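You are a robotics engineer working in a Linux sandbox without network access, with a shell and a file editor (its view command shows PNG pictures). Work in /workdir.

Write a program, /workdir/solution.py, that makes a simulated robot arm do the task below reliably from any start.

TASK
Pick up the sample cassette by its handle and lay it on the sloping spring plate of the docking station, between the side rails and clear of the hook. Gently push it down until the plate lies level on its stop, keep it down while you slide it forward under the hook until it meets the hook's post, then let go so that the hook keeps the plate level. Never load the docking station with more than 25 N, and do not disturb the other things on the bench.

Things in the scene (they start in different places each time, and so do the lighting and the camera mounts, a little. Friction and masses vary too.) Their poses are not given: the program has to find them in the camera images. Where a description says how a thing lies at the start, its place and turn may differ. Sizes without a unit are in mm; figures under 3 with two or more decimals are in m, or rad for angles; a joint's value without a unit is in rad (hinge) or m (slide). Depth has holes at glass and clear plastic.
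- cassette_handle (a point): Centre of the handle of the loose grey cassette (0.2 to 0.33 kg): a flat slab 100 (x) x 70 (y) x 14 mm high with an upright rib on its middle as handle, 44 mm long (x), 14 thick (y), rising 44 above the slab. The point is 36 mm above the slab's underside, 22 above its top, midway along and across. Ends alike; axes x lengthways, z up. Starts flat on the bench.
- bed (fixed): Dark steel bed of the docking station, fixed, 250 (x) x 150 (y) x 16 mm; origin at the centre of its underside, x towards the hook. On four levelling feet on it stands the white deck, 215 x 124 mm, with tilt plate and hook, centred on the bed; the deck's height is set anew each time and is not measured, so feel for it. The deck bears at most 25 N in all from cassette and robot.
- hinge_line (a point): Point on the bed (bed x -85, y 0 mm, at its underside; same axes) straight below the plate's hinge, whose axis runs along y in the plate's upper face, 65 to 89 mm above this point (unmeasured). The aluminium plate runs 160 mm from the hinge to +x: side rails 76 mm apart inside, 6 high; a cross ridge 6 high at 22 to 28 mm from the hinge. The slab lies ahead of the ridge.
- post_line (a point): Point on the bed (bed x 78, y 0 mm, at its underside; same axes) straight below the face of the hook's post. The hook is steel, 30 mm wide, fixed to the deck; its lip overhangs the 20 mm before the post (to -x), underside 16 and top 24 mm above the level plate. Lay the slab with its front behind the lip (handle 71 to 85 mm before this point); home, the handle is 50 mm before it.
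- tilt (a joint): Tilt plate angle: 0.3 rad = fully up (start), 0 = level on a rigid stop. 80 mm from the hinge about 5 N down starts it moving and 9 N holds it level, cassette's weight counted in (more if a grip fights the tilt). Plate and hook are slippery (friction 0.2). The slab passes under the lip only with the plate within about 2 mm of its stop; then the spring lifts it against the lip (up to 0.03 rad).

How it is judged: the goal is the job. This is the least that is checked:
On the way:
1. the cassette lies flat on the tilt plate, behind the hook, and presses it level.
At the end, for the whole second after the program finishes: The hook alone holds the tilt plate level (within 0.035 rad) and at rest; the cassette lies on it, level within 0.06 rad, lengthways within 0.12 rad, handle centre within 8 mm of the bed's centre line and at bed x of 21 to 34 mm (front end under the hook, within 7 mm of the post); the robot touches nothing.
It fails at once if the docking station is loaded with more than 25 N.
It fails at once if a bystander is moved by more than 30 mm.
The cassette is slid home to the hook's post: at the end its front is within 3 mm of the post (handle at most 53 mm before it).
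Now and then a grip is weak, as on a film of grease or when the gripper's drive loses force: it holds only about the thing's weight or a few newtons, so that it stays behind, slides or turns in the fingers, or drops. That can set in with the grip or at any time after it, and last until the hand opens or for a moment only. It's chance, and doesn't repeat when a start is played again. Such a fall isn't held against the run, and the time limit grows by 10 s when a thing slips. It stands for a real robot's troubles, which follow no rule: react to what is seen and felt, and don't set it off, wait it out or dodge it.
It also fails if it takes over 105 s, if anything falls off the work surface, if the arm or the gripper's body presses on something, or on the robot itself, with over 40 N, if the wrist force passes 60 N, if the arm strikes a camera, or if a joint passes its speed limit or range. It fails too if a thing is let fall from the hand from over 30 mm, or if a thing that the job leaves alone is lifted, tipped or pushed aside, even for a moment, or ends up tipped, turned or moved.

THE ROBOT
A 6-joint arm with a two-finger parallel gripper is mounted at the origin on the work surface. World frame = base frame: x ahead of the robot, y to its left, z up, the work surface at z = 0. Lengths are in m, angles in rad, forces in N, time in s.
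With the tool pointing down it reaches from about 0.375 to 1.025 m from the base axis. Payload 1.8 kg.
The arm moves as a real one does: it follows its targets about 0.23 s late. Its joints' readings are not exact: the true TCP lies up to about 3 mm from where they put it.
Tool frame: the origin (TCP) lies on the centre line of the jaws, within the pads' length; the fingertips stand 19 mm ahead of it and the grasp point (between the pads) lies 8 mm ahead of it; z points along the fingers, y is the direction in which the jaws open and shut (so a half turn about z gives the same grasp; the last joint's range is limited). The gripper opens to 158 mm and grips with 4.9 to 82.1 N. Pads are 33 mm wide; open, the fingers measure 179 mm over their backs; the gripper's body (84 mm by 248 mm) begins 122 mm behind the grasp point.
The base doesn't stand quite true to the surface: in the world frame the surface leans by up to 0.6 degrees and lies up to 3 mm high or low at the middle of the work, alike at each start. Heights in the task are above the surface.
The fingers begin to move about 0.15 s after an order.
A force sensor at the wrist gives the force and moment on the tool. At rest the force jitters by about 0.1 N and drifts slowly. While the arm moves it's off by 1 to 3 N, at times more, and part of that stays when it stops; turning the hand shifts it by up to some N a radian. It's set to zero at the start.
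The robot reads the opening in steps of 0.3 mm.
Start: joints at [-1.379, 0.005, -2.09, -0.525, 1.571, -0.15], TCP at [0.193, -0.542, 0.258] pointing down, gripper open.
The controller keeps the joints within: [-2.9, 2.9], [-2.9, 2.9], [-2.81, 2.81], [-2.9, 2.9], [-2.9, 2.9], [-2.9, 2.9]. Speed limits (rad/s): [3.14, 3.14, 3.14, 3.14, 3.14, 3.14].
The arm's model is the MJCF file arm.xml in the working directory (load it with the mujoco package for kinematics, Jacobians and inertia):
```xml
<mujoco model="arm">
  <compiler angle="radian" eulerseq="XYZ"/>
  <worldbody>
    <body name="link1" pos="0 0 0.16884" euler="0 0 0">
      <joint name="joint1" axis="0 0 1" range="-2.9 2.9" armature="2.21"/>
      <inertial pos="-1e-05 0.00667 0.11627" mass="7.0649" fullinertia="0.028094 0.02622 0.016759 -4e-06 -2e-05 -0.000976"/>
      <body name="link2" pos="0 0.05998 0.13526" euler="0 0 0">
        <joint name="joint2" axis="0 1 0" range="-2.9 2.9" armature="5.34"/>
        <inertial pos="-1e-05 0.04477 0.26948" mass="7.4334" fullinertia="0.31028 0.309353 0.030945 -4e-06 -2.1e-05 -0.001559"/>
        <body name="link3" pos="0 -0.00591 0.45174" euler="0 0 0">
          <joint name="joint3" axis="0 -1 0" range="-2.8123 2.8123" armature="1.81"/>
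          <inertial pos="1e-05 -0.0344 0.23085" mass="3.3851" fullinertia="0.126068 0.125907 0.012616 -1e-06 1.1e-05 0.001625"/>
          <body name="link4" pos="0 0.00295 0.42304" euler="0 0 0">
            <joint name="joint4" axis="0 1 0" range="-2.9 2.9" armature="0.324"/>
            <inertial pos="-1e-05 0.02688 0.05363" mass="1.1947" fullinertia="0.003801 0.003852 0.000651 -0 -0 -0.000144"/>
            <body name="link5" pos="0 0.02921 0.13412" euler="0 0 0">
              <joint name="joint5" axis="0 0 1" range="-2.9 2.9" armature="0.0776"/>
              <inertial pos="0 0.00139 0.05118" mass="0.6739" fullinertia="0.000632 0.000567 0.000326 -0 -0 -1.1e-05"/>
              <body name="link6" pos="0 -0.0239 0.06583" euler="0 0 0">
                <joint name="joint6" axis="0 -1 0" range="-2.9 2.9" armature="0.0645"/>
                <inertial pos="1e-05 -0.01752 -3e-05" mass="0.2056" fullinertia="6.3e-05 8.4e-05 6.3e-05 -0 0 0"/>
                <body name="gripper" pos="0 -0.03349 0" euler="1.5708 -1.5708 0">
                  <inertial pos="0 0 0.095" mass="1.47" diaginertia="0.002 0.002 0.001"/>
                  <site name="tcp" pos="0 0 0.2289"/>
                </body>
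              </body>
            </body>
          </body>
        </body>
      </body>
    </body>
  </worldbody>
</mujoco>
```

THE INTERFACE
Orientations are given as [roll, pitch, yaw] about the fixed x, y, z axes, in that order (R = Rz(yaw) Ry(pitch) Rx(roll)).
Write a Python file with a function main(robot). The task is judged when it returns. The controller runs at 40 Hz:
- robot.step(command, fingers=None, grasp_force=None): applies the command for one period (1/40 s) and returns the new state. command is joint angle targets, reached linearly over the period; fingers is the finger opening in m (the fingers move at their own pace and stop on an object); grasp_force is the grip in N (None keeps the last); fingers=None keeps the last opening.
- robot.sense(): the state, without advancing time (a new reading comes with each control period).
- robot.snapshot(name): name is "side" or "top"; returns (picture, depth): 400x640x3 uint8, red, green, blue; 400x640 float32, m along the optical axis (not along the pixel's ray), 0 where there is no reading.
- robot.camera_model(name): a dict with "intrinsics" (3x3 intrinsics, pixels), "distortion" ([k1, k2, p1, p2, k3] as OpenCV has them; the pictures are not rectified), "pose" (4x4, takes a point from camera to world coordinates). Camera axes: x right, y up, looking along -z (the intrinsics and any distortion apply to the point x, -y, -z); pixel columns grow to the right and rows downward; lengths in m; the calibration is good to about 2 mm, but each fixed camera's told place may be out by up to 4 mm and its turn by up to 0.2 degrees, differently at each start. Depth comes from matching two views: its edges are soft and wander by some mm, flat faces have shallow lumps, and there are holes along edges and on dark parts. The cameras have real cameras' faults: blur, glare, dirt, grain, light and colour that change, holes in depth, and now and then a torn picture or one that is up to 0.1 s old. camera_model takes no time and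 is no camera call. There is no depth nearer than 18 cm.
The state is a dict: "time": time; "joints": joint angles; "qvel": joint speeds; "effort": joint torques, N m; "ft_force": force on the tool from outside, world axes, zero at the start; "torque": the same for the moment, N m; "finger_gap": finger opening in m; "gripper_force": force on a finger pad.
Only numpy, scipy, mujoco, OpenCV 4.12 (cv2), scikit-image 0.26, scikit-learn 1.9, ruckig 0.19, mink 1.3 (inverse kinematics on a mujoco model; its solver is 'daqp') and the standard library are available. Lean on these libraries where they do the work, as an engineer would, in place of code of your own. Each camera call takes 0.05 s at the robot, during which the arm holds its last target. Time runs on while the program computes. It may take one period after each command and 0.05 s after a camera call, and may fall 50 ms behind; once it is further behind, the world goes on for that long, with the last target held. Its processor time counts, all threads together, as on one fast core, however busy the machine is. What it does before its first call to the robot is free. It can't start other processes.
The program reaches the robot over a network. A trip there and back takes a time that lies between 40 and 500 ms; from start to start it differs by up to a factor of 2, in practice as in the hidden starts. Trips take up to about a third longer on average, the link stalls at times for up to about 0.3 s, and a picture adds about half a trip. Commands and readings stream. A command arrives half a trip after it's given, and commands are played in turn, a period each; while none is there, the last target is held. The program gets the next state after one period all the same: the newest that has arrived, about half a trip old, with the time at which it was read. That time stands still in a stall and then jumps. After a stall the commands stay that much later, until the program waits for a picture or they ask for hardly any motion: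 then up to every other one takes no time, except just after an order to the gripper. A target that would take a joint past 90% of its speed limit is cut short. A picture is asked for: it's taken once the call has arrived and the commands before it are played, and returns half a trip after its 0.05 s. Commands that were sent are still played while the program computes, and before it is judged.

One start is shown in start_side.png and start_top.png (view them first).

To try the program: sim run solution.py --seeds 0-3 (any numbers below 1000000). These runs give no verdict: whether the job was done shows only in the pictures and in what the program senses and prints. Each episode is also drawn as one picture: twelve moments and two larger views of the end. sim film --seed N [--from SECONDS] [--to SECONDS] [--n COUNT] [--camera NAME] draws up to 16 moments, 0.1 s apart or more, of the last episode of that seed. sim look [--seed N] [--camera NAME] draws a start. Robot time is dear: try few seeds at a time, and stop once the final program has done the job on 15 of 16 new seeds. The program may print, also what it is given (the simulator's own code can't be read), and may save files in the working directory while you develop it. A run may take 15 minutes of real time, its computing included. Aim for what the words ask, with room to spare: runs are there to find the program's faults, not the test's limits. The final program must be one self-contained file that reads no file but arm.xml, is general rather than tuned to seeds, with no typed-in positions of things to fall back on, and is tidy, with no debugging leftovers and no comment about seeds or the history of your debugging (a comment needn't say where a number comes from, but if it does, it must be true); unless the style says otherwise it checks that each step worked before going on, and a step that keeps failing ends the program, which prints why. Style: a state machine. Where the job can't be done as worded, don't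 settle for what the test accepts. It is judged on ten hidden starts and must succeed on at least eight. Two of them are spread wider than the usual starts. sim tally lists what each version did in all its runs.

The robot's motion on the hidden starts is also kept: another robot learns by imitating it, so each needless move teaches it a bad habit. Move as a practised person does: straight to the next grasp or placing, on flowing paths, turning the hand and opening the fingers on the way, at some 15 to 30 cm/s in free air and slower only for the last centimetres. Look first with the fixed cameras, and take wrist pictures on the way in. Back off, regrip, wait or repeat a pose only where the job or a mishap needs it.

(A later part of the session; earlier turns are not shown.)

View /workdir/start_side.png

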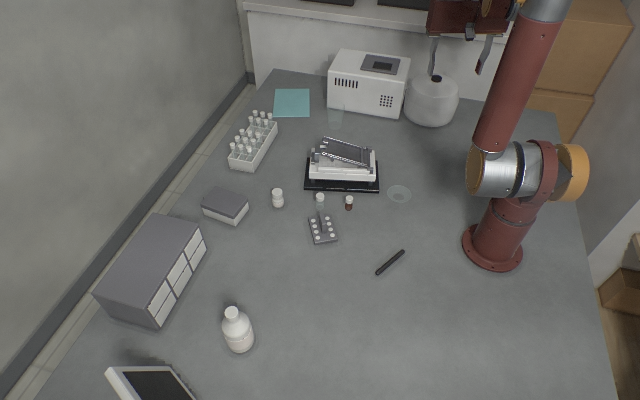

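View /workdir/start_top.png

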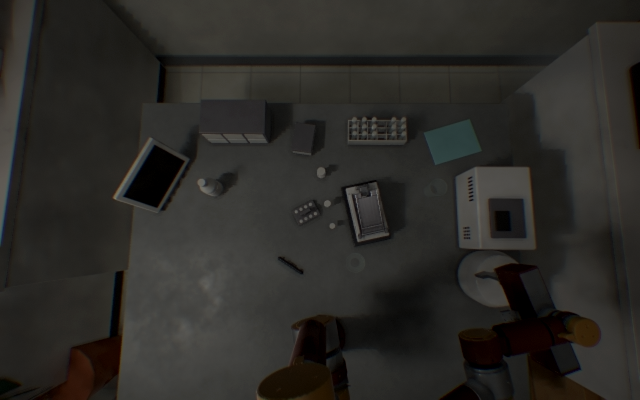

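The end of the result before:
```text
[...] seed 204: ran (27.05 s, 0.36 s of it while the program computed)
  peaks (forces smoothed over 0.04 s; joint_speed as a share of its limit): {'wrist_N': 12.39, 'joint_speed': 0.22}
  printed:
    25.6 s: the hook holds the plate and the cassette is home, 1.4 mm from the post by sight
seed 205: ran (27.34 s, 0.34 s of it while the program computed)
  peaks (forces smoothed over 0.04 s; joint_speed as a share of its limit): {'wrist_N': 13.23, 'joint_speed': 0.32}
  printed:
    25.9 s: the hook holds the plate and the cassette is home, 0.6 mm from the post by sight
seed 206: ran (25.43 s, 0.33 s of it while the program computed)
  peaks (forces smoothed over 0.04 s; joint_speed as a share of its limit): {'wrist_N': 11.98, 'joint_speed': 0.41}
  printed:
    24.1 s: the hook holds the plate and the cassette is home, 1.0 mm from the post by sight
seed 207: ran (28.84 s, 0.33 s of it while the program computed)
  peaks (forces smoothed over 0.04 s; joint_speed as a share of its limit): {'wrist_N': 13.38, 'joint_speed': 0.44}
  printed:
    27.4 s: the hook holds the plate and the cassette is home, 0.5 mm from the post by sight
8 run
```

```bash
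cd /workdir; sim run solution.py --seeds 208-215 | grep -v drawn; sim tally | tail -5; python - <<'E'
import cv2,glob,numpy as np
T=[]
for s in range(200,216):
    im=cv2.imread(glob.glob(f'pics/film_*_{s}.png')[0])[675:,600:]
    a=cv2.resize(im[130:330,110:400],None,fx=1.65,fy=1.65,interpolation=cv2.INTER_CUBIC); a=(a*255./np.percentile(a,99.5)).clip(0,255).astype(np.uint8); cv2.putText(a,str(s),(5,20),0,.7,(0,255,0),2); T.append(a)
cv2.imwrite('a.png',np.vstack([np.hstack(T[i:i+4]) for i in range(0,16,4)]))
E
```

View /workdir/a.png

```bash
cd /workdir; sed -n '1,/- the task/p' solution.py; grep -n -i 'seed\|NOTE\|DBG' solution.py
```

```text
seed 208: ran (27.07 s, 0.38 s of it while the program computed)
  peaks (forces smoothed over 0.04 s; joint_speed as a share of its limit): {'wrist_N': 12.21, 'joint_speed': 0.34}
  printed:
    25.7 s: the hook holds the plate and the cassette is home, 1.7 mm from the post by sight
seed 209: ran (27.91 s, 0.35 s of it while the program computed)
  peaks (forces smoothed over 0.04 s; joint_speed as a share of its limit): {'wrist_N': 11.62, 'joint_speed': 0.2}
  printed:
    26.5 s: the hook holds the plate and the cassette is home, -0.3 mm from the post by sight
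seed 210: ran (28.22 s, 0.36 s of it while the program computed)
  peaks (forces smoothed over 0.04 s; joint_speed as a share of its limit): {'wrist_N': 14.08, 'joint_speed': 0.21}
  printed:
    26.8 s: the hook holds the plate and the cassette is home, 0.1 mm from the post by sight
seed 211: ran (26.19 s, 0.36 s of it while the program computed)
  peaks (forces smoothed over 0.04 s; joint_speed as a share of its limit): {'wrist_N': 11.45, 'joint_speed': 0.4}
  printed:
    24.8 s: the hook holds the plate and the cassette is home, 1.6 mm from the post by sight
seed 212: ran (26.17 s, 0.36 s of it while the program computed)
  peaks (forces smoothed over 0.04 s; joint_speed as a share of its limit): {'wrist_N': 12.79, 'joint_speed': 0.36}
  printed:
    24.7 s: the hook holds the plate and the cassette is home, 1.9 mm from the post by sight
seed 213: ran (28.54 s, 0.39 s of it while the program computed)
  peaks (forces smoothed over 0.04 s; joint_speed as a share of its limit): {'wrist_N': 12.39, 'joint_speed': 0.34}
  printed:
    27.1 s: the hook holds the plate and the cassette is home, -0.3 mm from the post by sight
seed 214: ran (30.72 s, 0.33 s of it while the program computed)
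  peaks (forces smoothed over 0.04 s; joint_speed as a share of its limit): {'wrist_N': 14.39, 'joint_speed': 0.46}
  printed:
    6.7 s, carry: the grip went weak or was knocked
    29.3 s: the hook holds the plate and the cassette is home, 1.6 mm from the post by sight
seed 215: ran (26.6 s, 0.35 s of it while the program computed)
  peaks (forces smoothed over 0.04 s; joint_speed as a share of its limit): {'wrist_N': 12.07, 'joint_speed': 0.43}
  printed:
    25.1 s: the hook holds the plate and the cassette is home, 0.4 mm from the post by sight
8 run
version 18, dev.py: 6 runs, on seeds 26-27,29-32; peak wrist force 13 N, highest fall 0 mm, largest shift of a thing to be left alone 0 mm
version 19, dev.py: 3 runs, on seeds 29,33-34; peak wrist force 17 N, highest fall 0 mm, largest shift of a thing to be left alone 0 mm
version 20, solution.py: 8 runs, on seeds 100-107; peak wrist force 14 N, highest fall 0 mm, largest shift of a thing to be left alone 0 mm
version 21, dev.py: 1 runs, on seeds 100; peak wrist force 5 N, highest fall 3 mm, largest shift of a thing to be left alone 0 mm
version 22, solution.py as it stands: 16 runs, on seeds 200-215; peak wrist force 14 N, highest fall 0 mm, largest shift of a thing to be left alone 0 mm
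```

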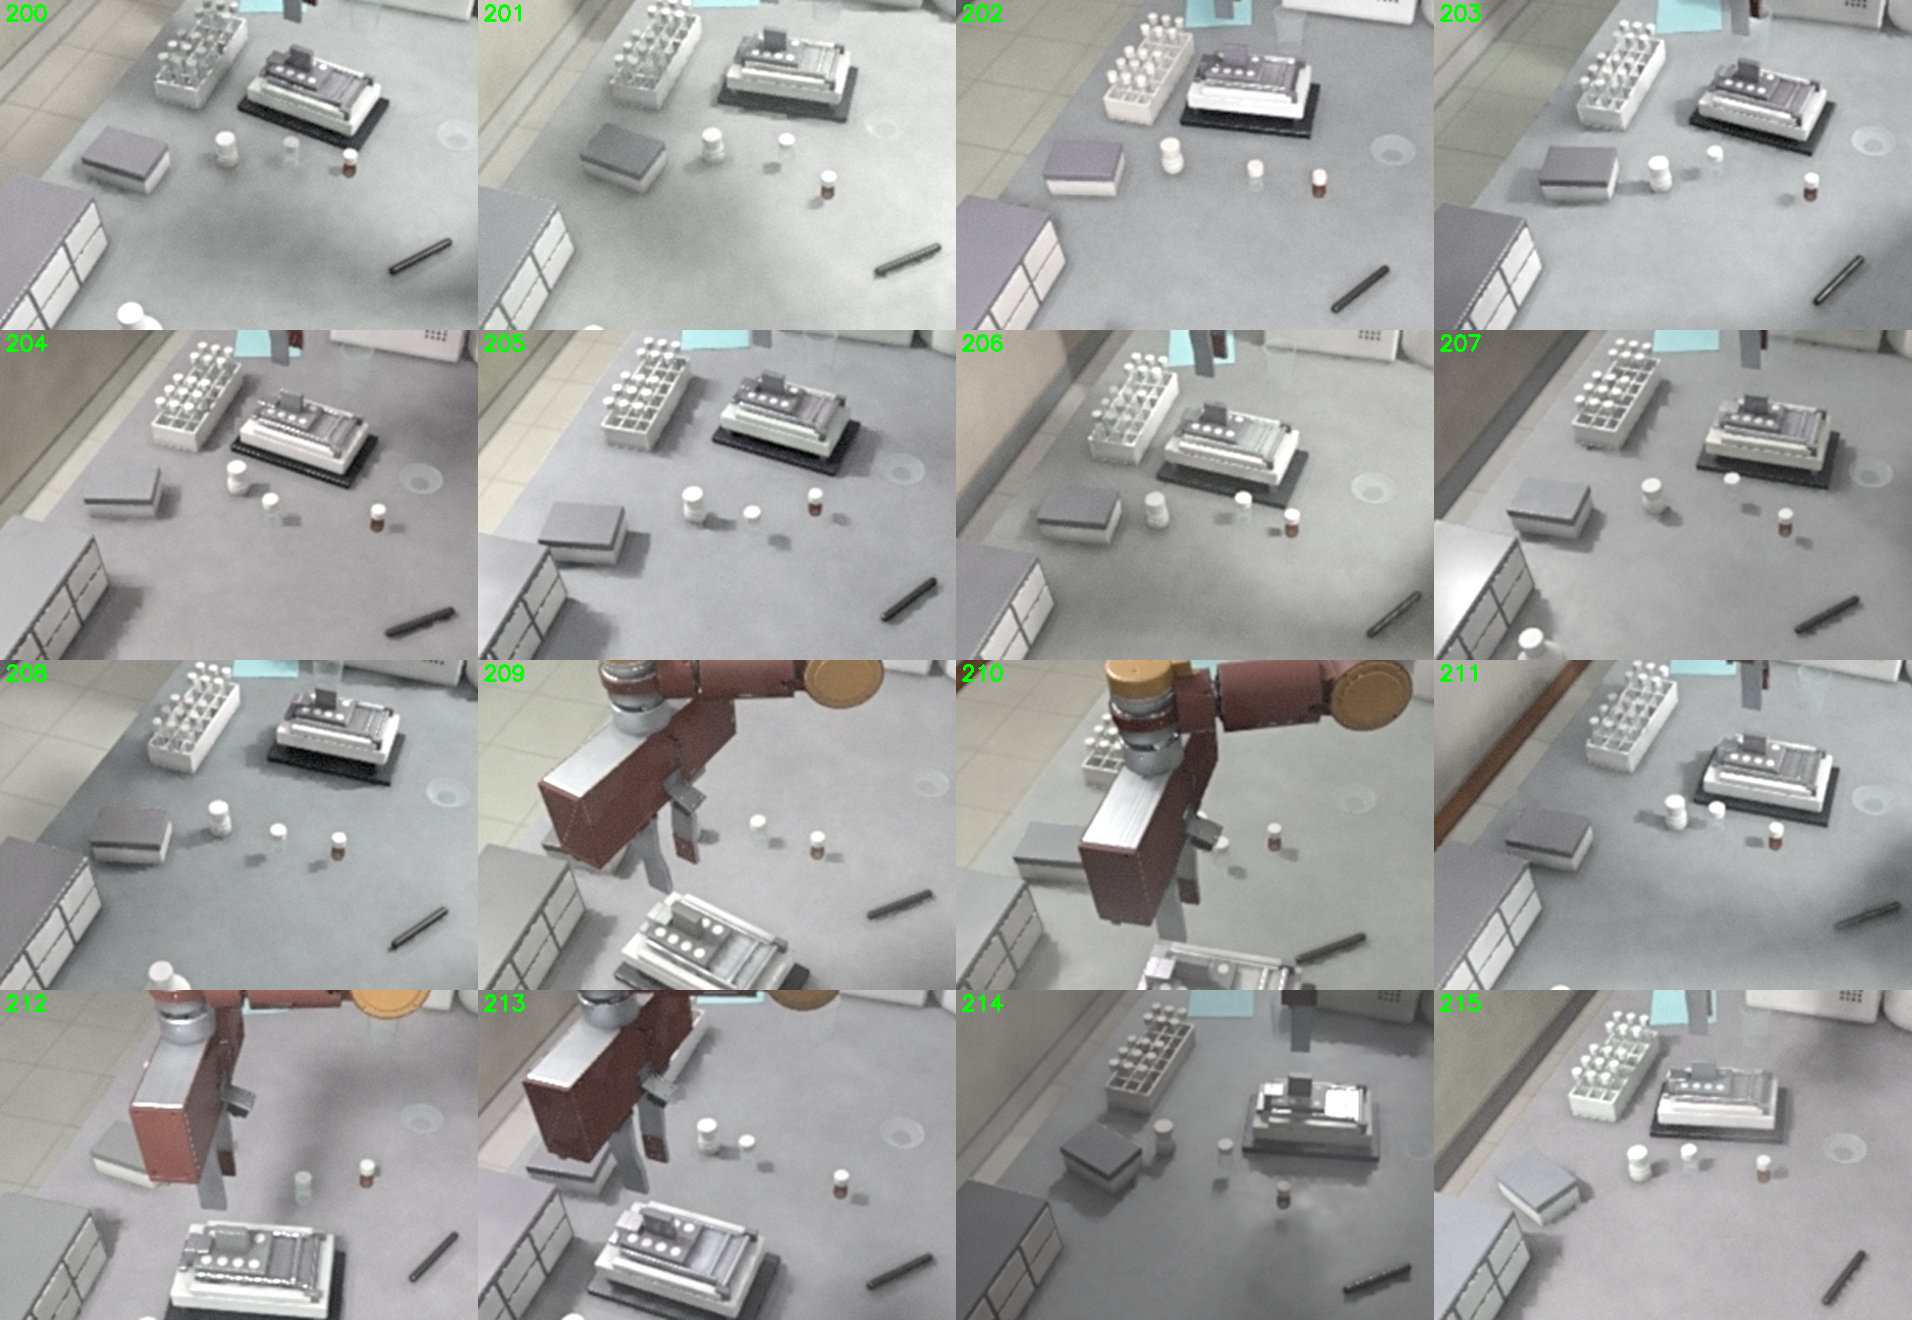

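```text
"""Dock the sample cassette: lay it on the spring plate, press the plate level, slide it home."""
import collections
import itertools

import cv2
import mink
import mujoco
import numpy as np
import ruckig
from numpy.linalg import inv
from scipy import ndimage
from scipy.interpolate import BSpline
from scipy.optimize import least_squares
from scipy.spatial.transform import Rotation

# Cassette. Its frame has the origin at the centre of the slab's underside.
SLAB = np.array([0.100, 0.070, 0.014])
RIB = np.array([0.044, 0.014, 0.044])
WELLS = np.array([[x, y, SLAB[2]] for y in (-0.0224, 0.0224) for x in (-0.033, -0.011, 0.011, 0.033)])
WELL_RADIUS = 0.0065
FRONT = SLAB[0] / 2
TYPICAL_WEIGHT = 2.6

# Docking station. Distances along the plate count from the hinge.
BED = np.array([0.250, 0.150, 0.016])
BED_FOOT = 0.0012  # height at which the bed's lower edge shows
DECK = np.array([0.215, 0.124, 0.024])
DECK_TOP_BELOW_HINGE = 0.020
HINGE_X = -0.085
HINGE_HEIGHT = (0.065, 0.089)
PLATE_UP = 0.3
PLATE_LATCHED = 0.014
RAIL_HEIGHT = 0.006
RIDGE_AT = 0.078  # handle when the slab's rear touches the ridge
LAY_AT = 0.085  # handle midway between ridge and lip
LIP_AT = 0.093  # handle when the slab's front reaches the lip
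HOME_AT = 0.113  # handle when the slab's front touches the post

# Hand. Its frame sits at the TCP with z up: the tool frame turned half round about x.
TOOL_IN_HAND = np.diag([1.0, -1, -1, 1])
FINGERS_BOX = np.array([(0, 0, 0.048), (0.052, 0.034, 0.133)])  # centre, size
BODY_BOX = np.array([(0, 0, 0.169), (0.084, 0.248, 0.110)])
SENSOR_HEIGHT = 0.229

DT = 1 / 40


def frame(position=(0, 0, 0), rpy=(0, 0, 0)):
    T = np.eye(4)
    T[:3, :3] = Rotation.from_euler("xyz", rpy).as_matrix()
    T[:3, 3] = position
    return T


def angles(T):
    return Rotation.from_matrix(T[:3, :3]).as_euler("xyz")


def apply(T, points):
    return points @ T[:3, :3].T + T[:3, 3]


def wrap(angle):
    return (angle + np.pi) % (2 * np.pi) - np.pi


# ---------------------------------------------------------------- vision
# All poses here are in the bench frame: the world frame turned so that the bench is z = 0.

WORK_CENTRE = np.array([0.55, 0.0, 0.0])  # middle of the region that is searched
MAP_CELL = 0.01
MAP_CORNER = np.array([0.10, -0.70])
MAP_SHAPE = (95, 140)


class Camera:
    """A fixed camera whose pose and depth scale are trued up against the bench it sees."""

    def __init__(self, model, depth):
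        self.K, self.distortion = model["intrinsics"], model["distortion"]
        self.pose = model["pose"] @ np.diag([1.0, -1, -1, 1])
        rows, cols = np.indices(depth.shape)
        coarse = self.rays(np.stack([cols, rows], -1)[::2, ::2])
        points = apply(self.pose, coarse * depth[::2, ::2, None])[depth[::2, ::2] > 0] - WORK_CENTRE
        points = points[(np.abs(points) < [0.35, 0.5, 0.03]).all(1)]
        A = np.c_[points[:, :2], np.ones(len(points))]
        keep = np.ones(len(points), bool)
        for _ in range(6):
            plane = np.linalg.lstsq(A[keep], points[keep, 2], rcond=None)[0]
            error = points[:, 2] - A @ plane
            keep = np.abs(error) < 2.5 * error[keep].std()
        self.lean = np.array([plane[1], -plane[0], 0.0])
        self.depth_scale = self.pose[2, 3] / (self.pose[2, 3] - plane[2])
        self.coarse_rays = coarse

    def level(self, bench):
        """Move into the bench frame, taking the lean that is left over as the mount's error."""
        self.pose[:3, :3] = frame(rpy=-self.lean)[:3, :3] @ self.pose[:3, :3]
        self.pose[:3, 3] = apply(inv(bench), self.pose[:3, 3])
        self.eye = self.pose[:3, 3]
        self.to_camera = inv(self.pose)

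    def rays(self, pixels):
        flat = cv2.undistortPoints(pixels.reshape(-1, 1, 2).astype(float), self.K, self.distortion)[:, 0]
        return np.c_[flat, np.ones(len(flat))].reshape(pixels.shape[:-1] + (3,))

    def project(self, points):
        local = apply(self.to_camera, points)
        x, y = local[..., 0] / local[..., 2], local[..., 1] / local[..., 2]
        k1, k2, p1, p2, k3 = self.distortion
        r2 = x * x + y * y
        radial = 1 + r2 * (k1 + r2 * (k2 + r2 * k3))
        u = x * radial + 2 * p1 * x * y + p2 * (r2 + 2 * x * x)
        v = y * radial + 2 * p2 * x * y + p1 * (r2 + 2 * y * y)
        return np.stack([self.K[0, 0] * u + self.K[0, 2], self.K[1, 1] * v + self.K[1, 2]], -1)


def sample(image, pixels, order=1):
    return ndimage.map_coordinates(image, [pixels[..., 1], pixels[..., 0]], order=order, mode="nearest")


class View:
    """One picture with its depth."""

    def __init__(self, camera, picture, depth):
        self.camera = camera
        self.grey = picture.astype(np.float32) @ np.float32([0.2, 0.6, 0.2])
        self.depth = depth * np.float32(camera.depth_scale)
        self.filled = np.where(self.depth > 0, self.depth, cv2.dilate(self.depth, np.ones((5, 5))))
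        log = np.log(cv2.GaussianBlur(self.grey, (0, 0), 1.0) + 8)
        self.spots = log - cv2.GaussianBlur(log, (0, 0), 2.5)

    def cloud(self):
        depth = self.depth[::2, ::2]
        return apply(self.camera.pose, self.camera.coarse_rays * depth[..., None])[depth > 0]

    def lift(self, pixels):
        depth = sample(self.filled, pixels, order=0)
        return apply(self.camera.pose, self.camera.rays(pixels) * depth[..., None])

    def depth_excess(self, points):
        """How far behind each point the camera sees a surface."""
        seen = sample(self.filled, self.camera.project(points), order=0)
        return seen - apply(self.camera.to_camera, points)[..., 2]


def hidden(eye, points, centre, size):
    """Whether a box, aligned with the axes, stands between the eye and each point."""
    with np.errstate(divide="ignore"):
        t = (np.asarray(centre) + np.multiply.outer([-0.5, 0.5], size)[:, None] - points) / (eye - points)
    return np.maximum(t.min(0).max(-1), 0) < t.max(0).min(-1)


def height_map(views):
    points = np.vstack([view.cloud() for view in views])
    cell = np.round((points[:, :2] - MAP_CORNER) / MAP_CELL).astype(int)
    keep = ((cell >= 0) & (cell < MAP_SHAPE)).all(1) & (np.abs(points[:, 2] - 0.1) < 0.12)
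    heights = np.full(MAP_SHAPE, -np.inf, np.float32)
    np.maximum.at(heights, tuple(cell[keep].T), points[keep, 2])
    return heights


def map_cells():
    return np.stack(np.indices(MAP_SHAPE), -1) * MAP_CELL + MAP_CORNER


def match_dock(heights):
    """Rough x, y and yaw of the station, by matching its relief against the height map."""
    known = np.isfinite(heights).astype(np.float32)
    relief = np.clip(heights, 0, 0.17)
    u, v = (np.indices((33, 33)) - 16) * MAP_CELL

    def correlate(image, kernel):
        return cv2.filter2D(image, -1, kernel.astype(np.float32), borderType=cv2.BORDER_CONSTANT)

    def best_at(yaw):
        x, y = u * np.cos(yaw) + v * np.sin(yaw), v * np.cos(yaw) - u * np.sin(yaw)
        hinge = np.mean(HINGE_HEIGHT)
        model = np.select(
            [(np.abs(x) < -HINGE_X) & (np.abs(y) < 0.042),
             (np.abs(x) < DECK[0] / 2) & (np.abs(y) < DECK[1] / 2),
             (np.abs(x) < BED[0] / 2) & (np.abs(y) < BED[1] / 2)],
            [hinge + (x - HINGE_X) * np.tan(PLATE_UP), hinge - DECK_TOP_BELOW_HINGE, BED[2]])
        mask = (np.abs(x) < BED[0] / 2 + 0.01) & (np.abs(y) < BED[1] / 2 + 0.01)
        count = correlate(known, mask)
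        error = correlate(relief ** 2, mask) - 2 * correlate(relief, model) + correlate(known, model ** 2)
        error = np.where(count > 0.6 * mask.sum(), error / np.maximum(count, 1), 1)
        cell = np.unravel_index(error.argmin(), error.shape)
        return (error[cell], *(MAP_CORNER + np.array(cell) * MAP_CELL), yaw)

    yaw = min(map(best_at, np.radians(np.arange(0, 360, 15))))[3]
    error, *pose = min(map(best_at, yaw + np.radians(np.arange(-9, 10, 3))))
    return np.array(pose) if np.sqrt(error) < 0.03 else None


def bed_frame(dock):
    """A dock is (x, y, yaw, hinge height)."""
    return frame((dock[0], dock[1], 0), (0, 0, dock[2]))


def plate_frame(dock, tilt):
    """The plate's upper face, with the origin on the hinge."""
    return bed_frame(dock) @ frame((HINGE_X, 0, dock[3]), (0, -tilt, 0))


def hinge_height_from_depth(view, dock):
    """Height of the raised plate over the bench around the station, both taken from depth."""
    points = view.cloud()
    local = apply(inv(plate_frame(dock, PLATE_UP)), points)
    on_plate = (np.abs(local - [0.075, 0, 0]) < [0.045, 0.025, 0.025]).all(1)
    near = (np.hypot(*(points[:, :2] - dock[:2]).T) < 0.25) & (np.abs(points[:, 2]) < 0.007)
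    if on_plate.sum() < 15:
        return dock[3]
    return dock[3] + np.median(local[on_plate, 2]) / np.cos(PLATE_UP) - np.median(points[near, 2])


def dock_outline(eye, dock):
    """Short pieces of the bed's and the deck's outlines, as an eye sees them, in the bed's frame.

    Gives each piece's middle (the deck's with z from the hinge), outward normal, and whether it is the deck's.
    """
    eye = apply(inv(bed_frame(dock)), eye)
    deck_top = -DECK_TOP_BELOW_HINGE
    middles, normals, on_deck = [], [], []
    for (size, top, is_deck), axis, sign in itertools.product(
            ((BED - [0, 0, BED_FOOT], BED[2], False), (DECK, deck_top, True)), (0, 1), (-1, 1)):
        reach = size[1 - axis] / 2 - 0.014
        for along in np.linspace(-reach, reach, round(reach / 0.007)):
            middle, normal = np.zeros(3), np.zeros(3)
            normal[axis], middle[axis], middle[1 - axis] = sign, sign * size[axis] / 2, along
            middle[2] = top - size[2] * (sign * eye[axis] > size[axis] / 2)
            middles.append(middle), normals.append(normal), on_deck.append(is_deck)
    middles, normals, on_deck = np.array(middles), np.array(normals), np.array(on_deck)
    points = middles + np.outer(on_deck, [0, 0, dock[3]])
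    to_plate = inv(frame((HINGE_X, 0, dock[3]), (0, -PLATE_UP, 0)))
    covered = hidden(apply(to_plate, eye), apply(to_plate, points), (0.075, 0, 0), (0.18, 0.105, 0.025))
    covered |= hidden(eye, points, (0.088, 0, dock[3] + 0.006), (0.06, 0.06, 0.044))
    covered |= ~on_deck & hidden(eye, points, (0, 0, dock[3] + deck_top - DECK[2] / 2), DECK + 0.012)
    return middles[~covered], normals[~covered], on_deck[~covered]


def fit_dock(view, dock, height_slack):
    """Fit the station to the edges of its dark bed and white deck. Gives the fit and the share of edges found."""
    camera, height = view.camera, dock[3]
    smooth = cv2.GaussianBlur(view.grey, (0, 0), 0.6)
    for reach in (4.0, 2.5, 1.5):
        middles, normals, on_deck = dock_outline(camera.eye, dock)
        tangents = np.cross([0, 0, 1], normals)

        def pixels(d, shift=0.0):
            points = middles + shift + np.outer(on_deck, [0, 0, d[3]])
            return camera.project(apply(bed_frame(d), points))

        centres = pixels(dock)
        along = pixels(dock, 0.007 * tangents) - centres
        across = along[:, ::-1] * [1, -1] / np.linalg.norm(along, axis=1, keepdims=True)
        across *= np.sign(((pixels(dock, 0.001 * normals) - centres) * across).sum(1, keepdims=True))
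        steps = np.arange(-reach - 1, reach + 1.01, 0.1)
        grid = (centres[:, None, None] + steps[:, None, None] * across[:, None, None]
                + np.linspace(-1, 1, 7)[:, None] * along[:, None, None])
        profile = sample(smooth, grid).mean(2)
        rise = (profile[:, 10:] - profile[:, :-10])[:, 5:-5] * np.where(on_deck, -1, 1)[:, None]
        peak = rise.argmax(1)
        offset = steps[10:-10][peak]
        weight = np.clip(rise.max(1) / (0.15 * profile.mean(1)), 0, 1) * (peak > 0) * (peak < rise.shape[1] - 1)

        def misses(d):
            return ((pixels(d) - centres) * across).sum(1) - offset

        dock = least_squares(lambda d: np.r_[weight * misses(d), (d[3] - height) / height_slack], dock,
                             loss="cauchy", f_scale=0.15 * reach, x_scale=[1, 1, 10, 1]).x
    return dock, np.mean((np.abs(misses(dock)) < 0.6) & (weight > 0.3))


def wells_in_sight(camera, pose, hand=None):
    """Which wells neither the handle nor the hand hides from a camera."""
    rim = np.array([2 * WELL_RADIUS, 2 * WELL_RADIUS, 0])
    clear = ~hidden(apply(inv(pose), camera.eye), WELLS, (0, 0, SLAB[2] + RIB[2] / 2), RIB + rim)
    if hand is not None:
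        eye, wells = apply(inv(hand), camera.eye), apply(inv(hand) @ pose, WELLS)
        clear &= ~hidden(eye, wells, *FINGERS_BOX) & ~hidden(eye, wells, BODY_BOX[0], BODY_BOX[1] + rim)
    return clear


def well_centres(view, pose, hand):
    """Indices and pixels of the white wells that show where the pose expects them."""
    camera = view.camera
    clear = wells_in_sight(camera, pose, hand) & (np.abs(view.depth_excess(apply(pose, WELLS))) < 0.04)
    u, v = (np.indices((21, 21)) - 10) * 0.001
    grid = np.stack([u, v, np.zeros_like(u)], -1)
    radius = np.hypot(u, v)
    indices, pixels = [], []
    for index in np.flatnonzero(clear):
        centre = WELLS[index].copy()
        for _ in range(4):
            patch = sample(view.grey, camera.project(apply(pose, centre + grid)))
            core, rim = patch[radius < 0.004].mean(), np.median(patch[np.abs(radius - 0.0095) < 0.001])
            mass = np.clip(patch - (0.7 * rim + 0.3 * core), 0, 0.6 * abs(core - rim)) * (radius < 0.010) + 1e-6
            centre += np.tensordot(mass, grid, 2) / mass.sum()
        if core > 1.1 * rim + 2 and np.linalg.norm(centre - WELLS[index]) < 0.006:
            indices.append(index), pixels.append(camera.project(apply(pose, centre)))
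    return np.array(indices, int), np.array(pixels).reshape(-1, 2)


def fit_cassette(view, pose, freedom, hand=None):
    """Fit a cassette pose to its wells. freedom is the expected error in its own x, y, z, roll, pitch, yaw.

    Gives the pose and the number of wells that agree with it.
    """
    freedom, change = np.asarray(freedom), np.zeros(6)

    def moved(c):
        return pose @ frame(*np.split(c * freedom, 2))

    for _ in range(2):
        indices, pixels = well_centres(view, moved(change), hand)
        if len(indices) < 2:
            return pose, 0
        depth = sample(view.filled, pixels)

        def misses(c):
            points = apply(moved(c), WELLS[indices])
            return np.c_[(view.camera.project(points) - pixels) / 0.2,
                         (apply(view.camera.to_camera, points)[:, 2] - depth) / 0.006]

        change = least_squares(lambda c: np.r_[misses(c).ravel(), c], change, loss="soft_l1").x
    return moved(change), int((np.linalg.norm(misses(change)[:, :2], axis=1) < 3.5).sum())


def spot_score(view, poses, wells=slice(None)):
    """How well the wells of each pose line up with bright spots, with dark slab between them."""
    between = (WELLS[[0, 1, 2, 4, 5, 6]] + WELLS[[1, 2, 3, 5, 6, 7]]) / 2
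    points = np.einsum("nij,kj->nki", poses[:, :3, :3], np.vstack([WELLS, between])) + poses[:, None, :3, 3]
    response = np.tanh(sample(view.spots, view.camera.project(points)) / 0.25)
    return response[:, :8][:, wells].sum(1) - 0.5 * np.clip(response[:, 8:], 0, None).sum(1)


def best_of(view, pose, xs, ys, hand=None):
    """The shift of a pose, in its own plane, that best fits the picture, and its score."""
    poses = np.tile(pose, (len(xs) * len(ys), 1, 1))
    poses[:, :3, 3] = apply(pose, np.array(list(itertools.product(xs, ys, [0]))))
    scores = spot_score(view, poses, wells_in_sight(view.camera, pose, hand))
    return poses[scores.argmax()], scores.max()


def search_cassette(view):
    """Rough pose of an upright cassette anywhere in the picture, or None."""
    peaks = (view.spots == cv2.dilate(view.spots, np.ones((3, 3)))) & (view.spots > 0.06) & (view.filled > 0)
    points = view.lift(np.argwhere(peaks)[:, ::-1])
    inside = (np.abs(points - WORK_CENTRE - [0, 0, 0.07]) < [0.42, 0.62, 0.08]).all(1)
    points = points[inside][np.argsort(-view.spots[peaks][inside])[:300]]
    span = points[:, None] - points
    row_length = WELLS[3, 0] - WELLS[0, 0]
    row_ends = np.abs(np.linalg.norm(span, axis=2) - row_length) < 0.008
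    first, last = np.nonzero(row_ends & (np.abs(span[..., 2]) < 0.04))
    if not len(first):
        return None
    row, rolls = points[last] - points[first], np.linspace(-0.5, 0.5, 5)
    pitch_yaw = np.c_[-np.arctan2(row[:, 2], np.hypot(row[:, 0], row[:, 1])), np.arctan2(row[:, 1], row[:, 0])]
    poses = np.tile(np.eye(4), (len(row) * len(rolls), 1, 1))
    rpy = np.c_[np.tile(rolls, len(row)), pitch_yaw.repeat(len(rolls), 0)]
    poses[:, :3, :3] = Rotation.from_euler("xyz", rpy).as_matrix()
    poses[:, :3, 3] = (points[first] + row / 2).repeat(len(rolls), 0) - poses[:, :3, :3] @ WELLS[:4].mean(0)
    for pose in poses[np.argsort(-spot_score(view, poses))[:8]]:
        pose, count = fit_cassette(view, pose, (0.01, 0.01, 0.01, 0.15, 0.15, 0.15))
        rib_top = apply(pose, np.array([[x, 0, SLAB[2] + RIB[2] - 0.008] for x in (-0.008, 0, 0.008)]))
        enough = np.clip(wells_in_sight(view.camera, pose).sum(), 4, 5)
        if count >= enough and np.median(view.depth_excess(rib_top)) < 0.025:
            return pose
    return None


def confirm_cassette(view, guess, flat):
    """Fit a guessed pose to one picture without letting it tilt further. Gives the pose and its count of wells."""
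    shifts = np.arange(-0.010, 0.0101, 0.002)
    freedom = (0.01, 0.01, 0, 0, 0, 0.1) if flat else (0.01, 0.01, 0.005, 0.01, 0.01, 0.1)
    return fit_cassette(view, best_of(view, guess, shifts, shifts)[0], freedom)


def cassette_guesses(views):
    """Poses that the cassette may have, each with whether it lies flat on the bench.

    One picture alone can mistake the tilt, so a pose near the bench is also offered as lying flat.
    """
    guesses = []
    for pose in map(search_cassette, views):
        if pose is not None:
            x, y, z = apply(pose, WELLS.mean(0))
            if z < SLAB[2] + 0.015:
                guesses.append((frame((x, y, 0), (0, 0, angles(pose)[2])), True))
            if z > SLAB[2] + 0.005 or pose[2, 2] < np.cos(0.1):
                guesses.append((pose, False))
    return guesses


# ---------------------------------------------------------------- motion

TURN_RADIUS = 0.2  # path length that a radian of hand turn counts for
INNER_REACH = 0.42
GRIP_FORCE = 50.0


class Arm:
    """Streams hand poses, given in the bench frame, and keeps the latest readings."""

    def __init__(self, robot, model):
        self.robot, self.model = robot, model
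        self.data = mujoco.MjData(model)
        self.bench = np.eye(4)
        self.state = robot.sense()
        self.wrenches = collections.deque([np.zeros(6)] * 36, maxlen=36)
        self.stale = 0
        self.grip = GRIP_FORCE
        self.solver = mink.Configuration(model, self.state["joints"])
        self.task = mink.FrameTask("tcp", "site", position_cost=1.0, orientation_cost=0.3)
        self.limits = [mink.ConfigurationLimit(model)]

    def forward(self, joints):
        self.data.qpos[:] = joints
        mujoco.mj_kinematics(self.model, self.data)
        tool = np.eye(4)
        tool[:3, :3], tool[:3, 3] = self.data.site_xmat[0].reshape(3, 3), self.data.site_xpos[0]
        return inv(self.bench) @ tool @ TOOL_IN_HAND

    @property
    def target(self):
        return self.forward(self.solver.q)

    @property
    def pose(self):
        return self.forward(self.state["joints"])

    @property
    def stalled(self):
        return self.stale >= 3

    def arrived(self):
        return np.linalg.norm((self.pose - self.target)[:3, 3]) < 0.0025

    def wrench(self, count=3):
        """Force and moment at the wrist, averaged over the latest readings."""
        return np.mean(list(self.wrenches)[-count:], axis=0)

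    def force_step(self):
        """How far the force has moved from where it stood some tenths of a second ago."""
        return (self.wrench() - np.median(list(self.wrenches)[:-12], axis=0))[:3]

    def take(self, state):
        self.stale = 0 if state["time"] > self.state["time"] else self.stale + 1
        self.state = state
        if not self.stale:
            self.wrenches.append((np.array([state["ft_force"], state["torque"]]) @ self.bench[:3, :3]).ravel())

    def send(self, pose=None, fingers=None):
        if pose is not None:
            self.task.set_target(mink.SE3.from_matrix(self.bench @ pose @ TOOL_IN_HAND))
            for _ in range(2):
                velocity = mink.solve_ik(self.solver, [self.task], DT, "daqp", damping=1e-6, limits=self.limits)
                self.solver.integrate_inplace(velocity, DT)
        self.take(self.robot.step(self.solver.q, fingers=fingers, grasp_force=self.grip))

    def wait(self, seconds, until=lambda: False, fingers=None):
        """Hold still; tell whether the condition came true in time."""
        for _ in range(round(seconds / DT)):
            self.send(fingers=fingers)
            if until():
                return True
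        return False

    def feel(self, pose):
        """One step of a move that ends by touch; it is held back while no readings come in."""
        self.wait(1.0 * self.stalled, until=lambda: not self.stalled)
        self.send(pose)

    def glide(self, waypoints, speed=0.28, landing=0.0, fingers=None, unless=lambda: False):
        """Follow a smooth curve to the last waypoint. Brakes and gives False if `unless` comes true."""
        curve, length = smooth_curve([self.target] + waypoints)
        legs = [(length - landing, speed, 0.05)] if 0 < 2 * landing < length else []
        distances = progress(legs + [(length, 0.05 if landing else speed, 0.0)], 0.6)
        for index, distance in enumerate(distances):
            self.send(curve(distance), fingers)
            if unless():
                ticks = index + np.linspace(1, 0, 12).cumsum()
                for braking in np.interp(ticks, np.arange(len(distances)), distances):
                    self.send(curve(braking))
                return False
        return True


def progress(legs, acceleration):
    """Distance along a path for each period. A leg is (distance at its end, top speed, speed at its end)."""
    request, distances, t = ruckig.InputParameter(1), [], DT
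    request.max_acceleration, request.max_jerk = [acceleration], [6 * acceleration]
    request.current_position, request.current_velocity, request.current_acceleration = [0.0], [0.0], [0.0]
    for end, speed, end_speed in legs:
        request.target_position, request.target_velocity, request.max_velocity = [end], [end_speed], [speed]
        leg = ruckig.Trajectory(1)
        ruckig.Ruckig(1).calculate(request, leg)
        while t < leg.duration:
            distances.append(leg.at_time(t)[0][0])
            t += DT
        t -= leg.duration
        request.current_position, request.current_velocity = [end], [end_speed]
    return np.array(distances + [legs[-1][0]])


def approach(fast_part, speed, creep, total, acceleration=0.1):
    """Distances for a move that covers its first part briskly and the rest at a creep."""
    legs = [(fast_part, speed, creep)] if fast_part > 0.001 else []
    return progress(legs + [(total, creep, 0.0)], acceleration)


def azimuth(pose):
    return np.arctan2(pose[1, 3], pose[0, 3])


def twist(pose):
    """How far a hand pose has the last joint turned from its middle."""
    return wrap(angles(pose)[2] - azimuth(pose))


def heading(pose):
    """A hand pose's yaw, counted the way round that the last joint can turn."""
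    return azimuth(pose) + twist(pose)


def smooth_curve(poses):
    """Pose as a function of distance, from the first pose to the last with those between as guides; and the length."""
    knots = np.array([np.r_[pose[:3, 3], angles(pose)[:2], heading(pose)] for pose in poses])
    degree = min(2, len(knots) - 1)
    spline = BSpline(np.r_[[0] * degree, np.linspace(0, 1, len(knots) - degree + 1), [1] * degree], knots, degree)
    u = np.linspace(0, 1, 1000)
    steps = np.diff(spline(u), axis=0) * np.repeat([1, TURN_RADIUS], 3)
    distance = np.r_[0, np.linalg.norm(steps, axis=1).cumsum()]
    return lambda s: frame(*np.split(spline(np.interp(s, distance, u)), 2)), distance[-1]


def raised(pose, by):
    return pose @ frame((0, 0, by))


def at_height(pose, z):
    return frame((pose[0, 3], pose[1, 3], z), angles(pose))


def round_the_base(start, end):
    """A guide pose, if one is needed to keep the way between two poses out of the arm's inner limit."""
    a, b = start[:3, 3], end[:3, 3]
    share = -(a[:2] @ (b - a)[:2]) / max((b - a)[:2] @ (b - a)[:2], 1e-9)
    nearest = a + share * (b - a)
    radius = np.hypot(*nearest[:2])
    if not 0.1 < share < 0.9 or radius > INNER_REACH:
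        return []
    nearest[:2] *= (INNER_REACH + 0.3 * (INNER_REACH - radius)) / radius
    return [frame(nearest, (0, 0, heading(start) + share * (heading(end) - heading(start))))]


# ---------------------------------------------------------------- the task
```

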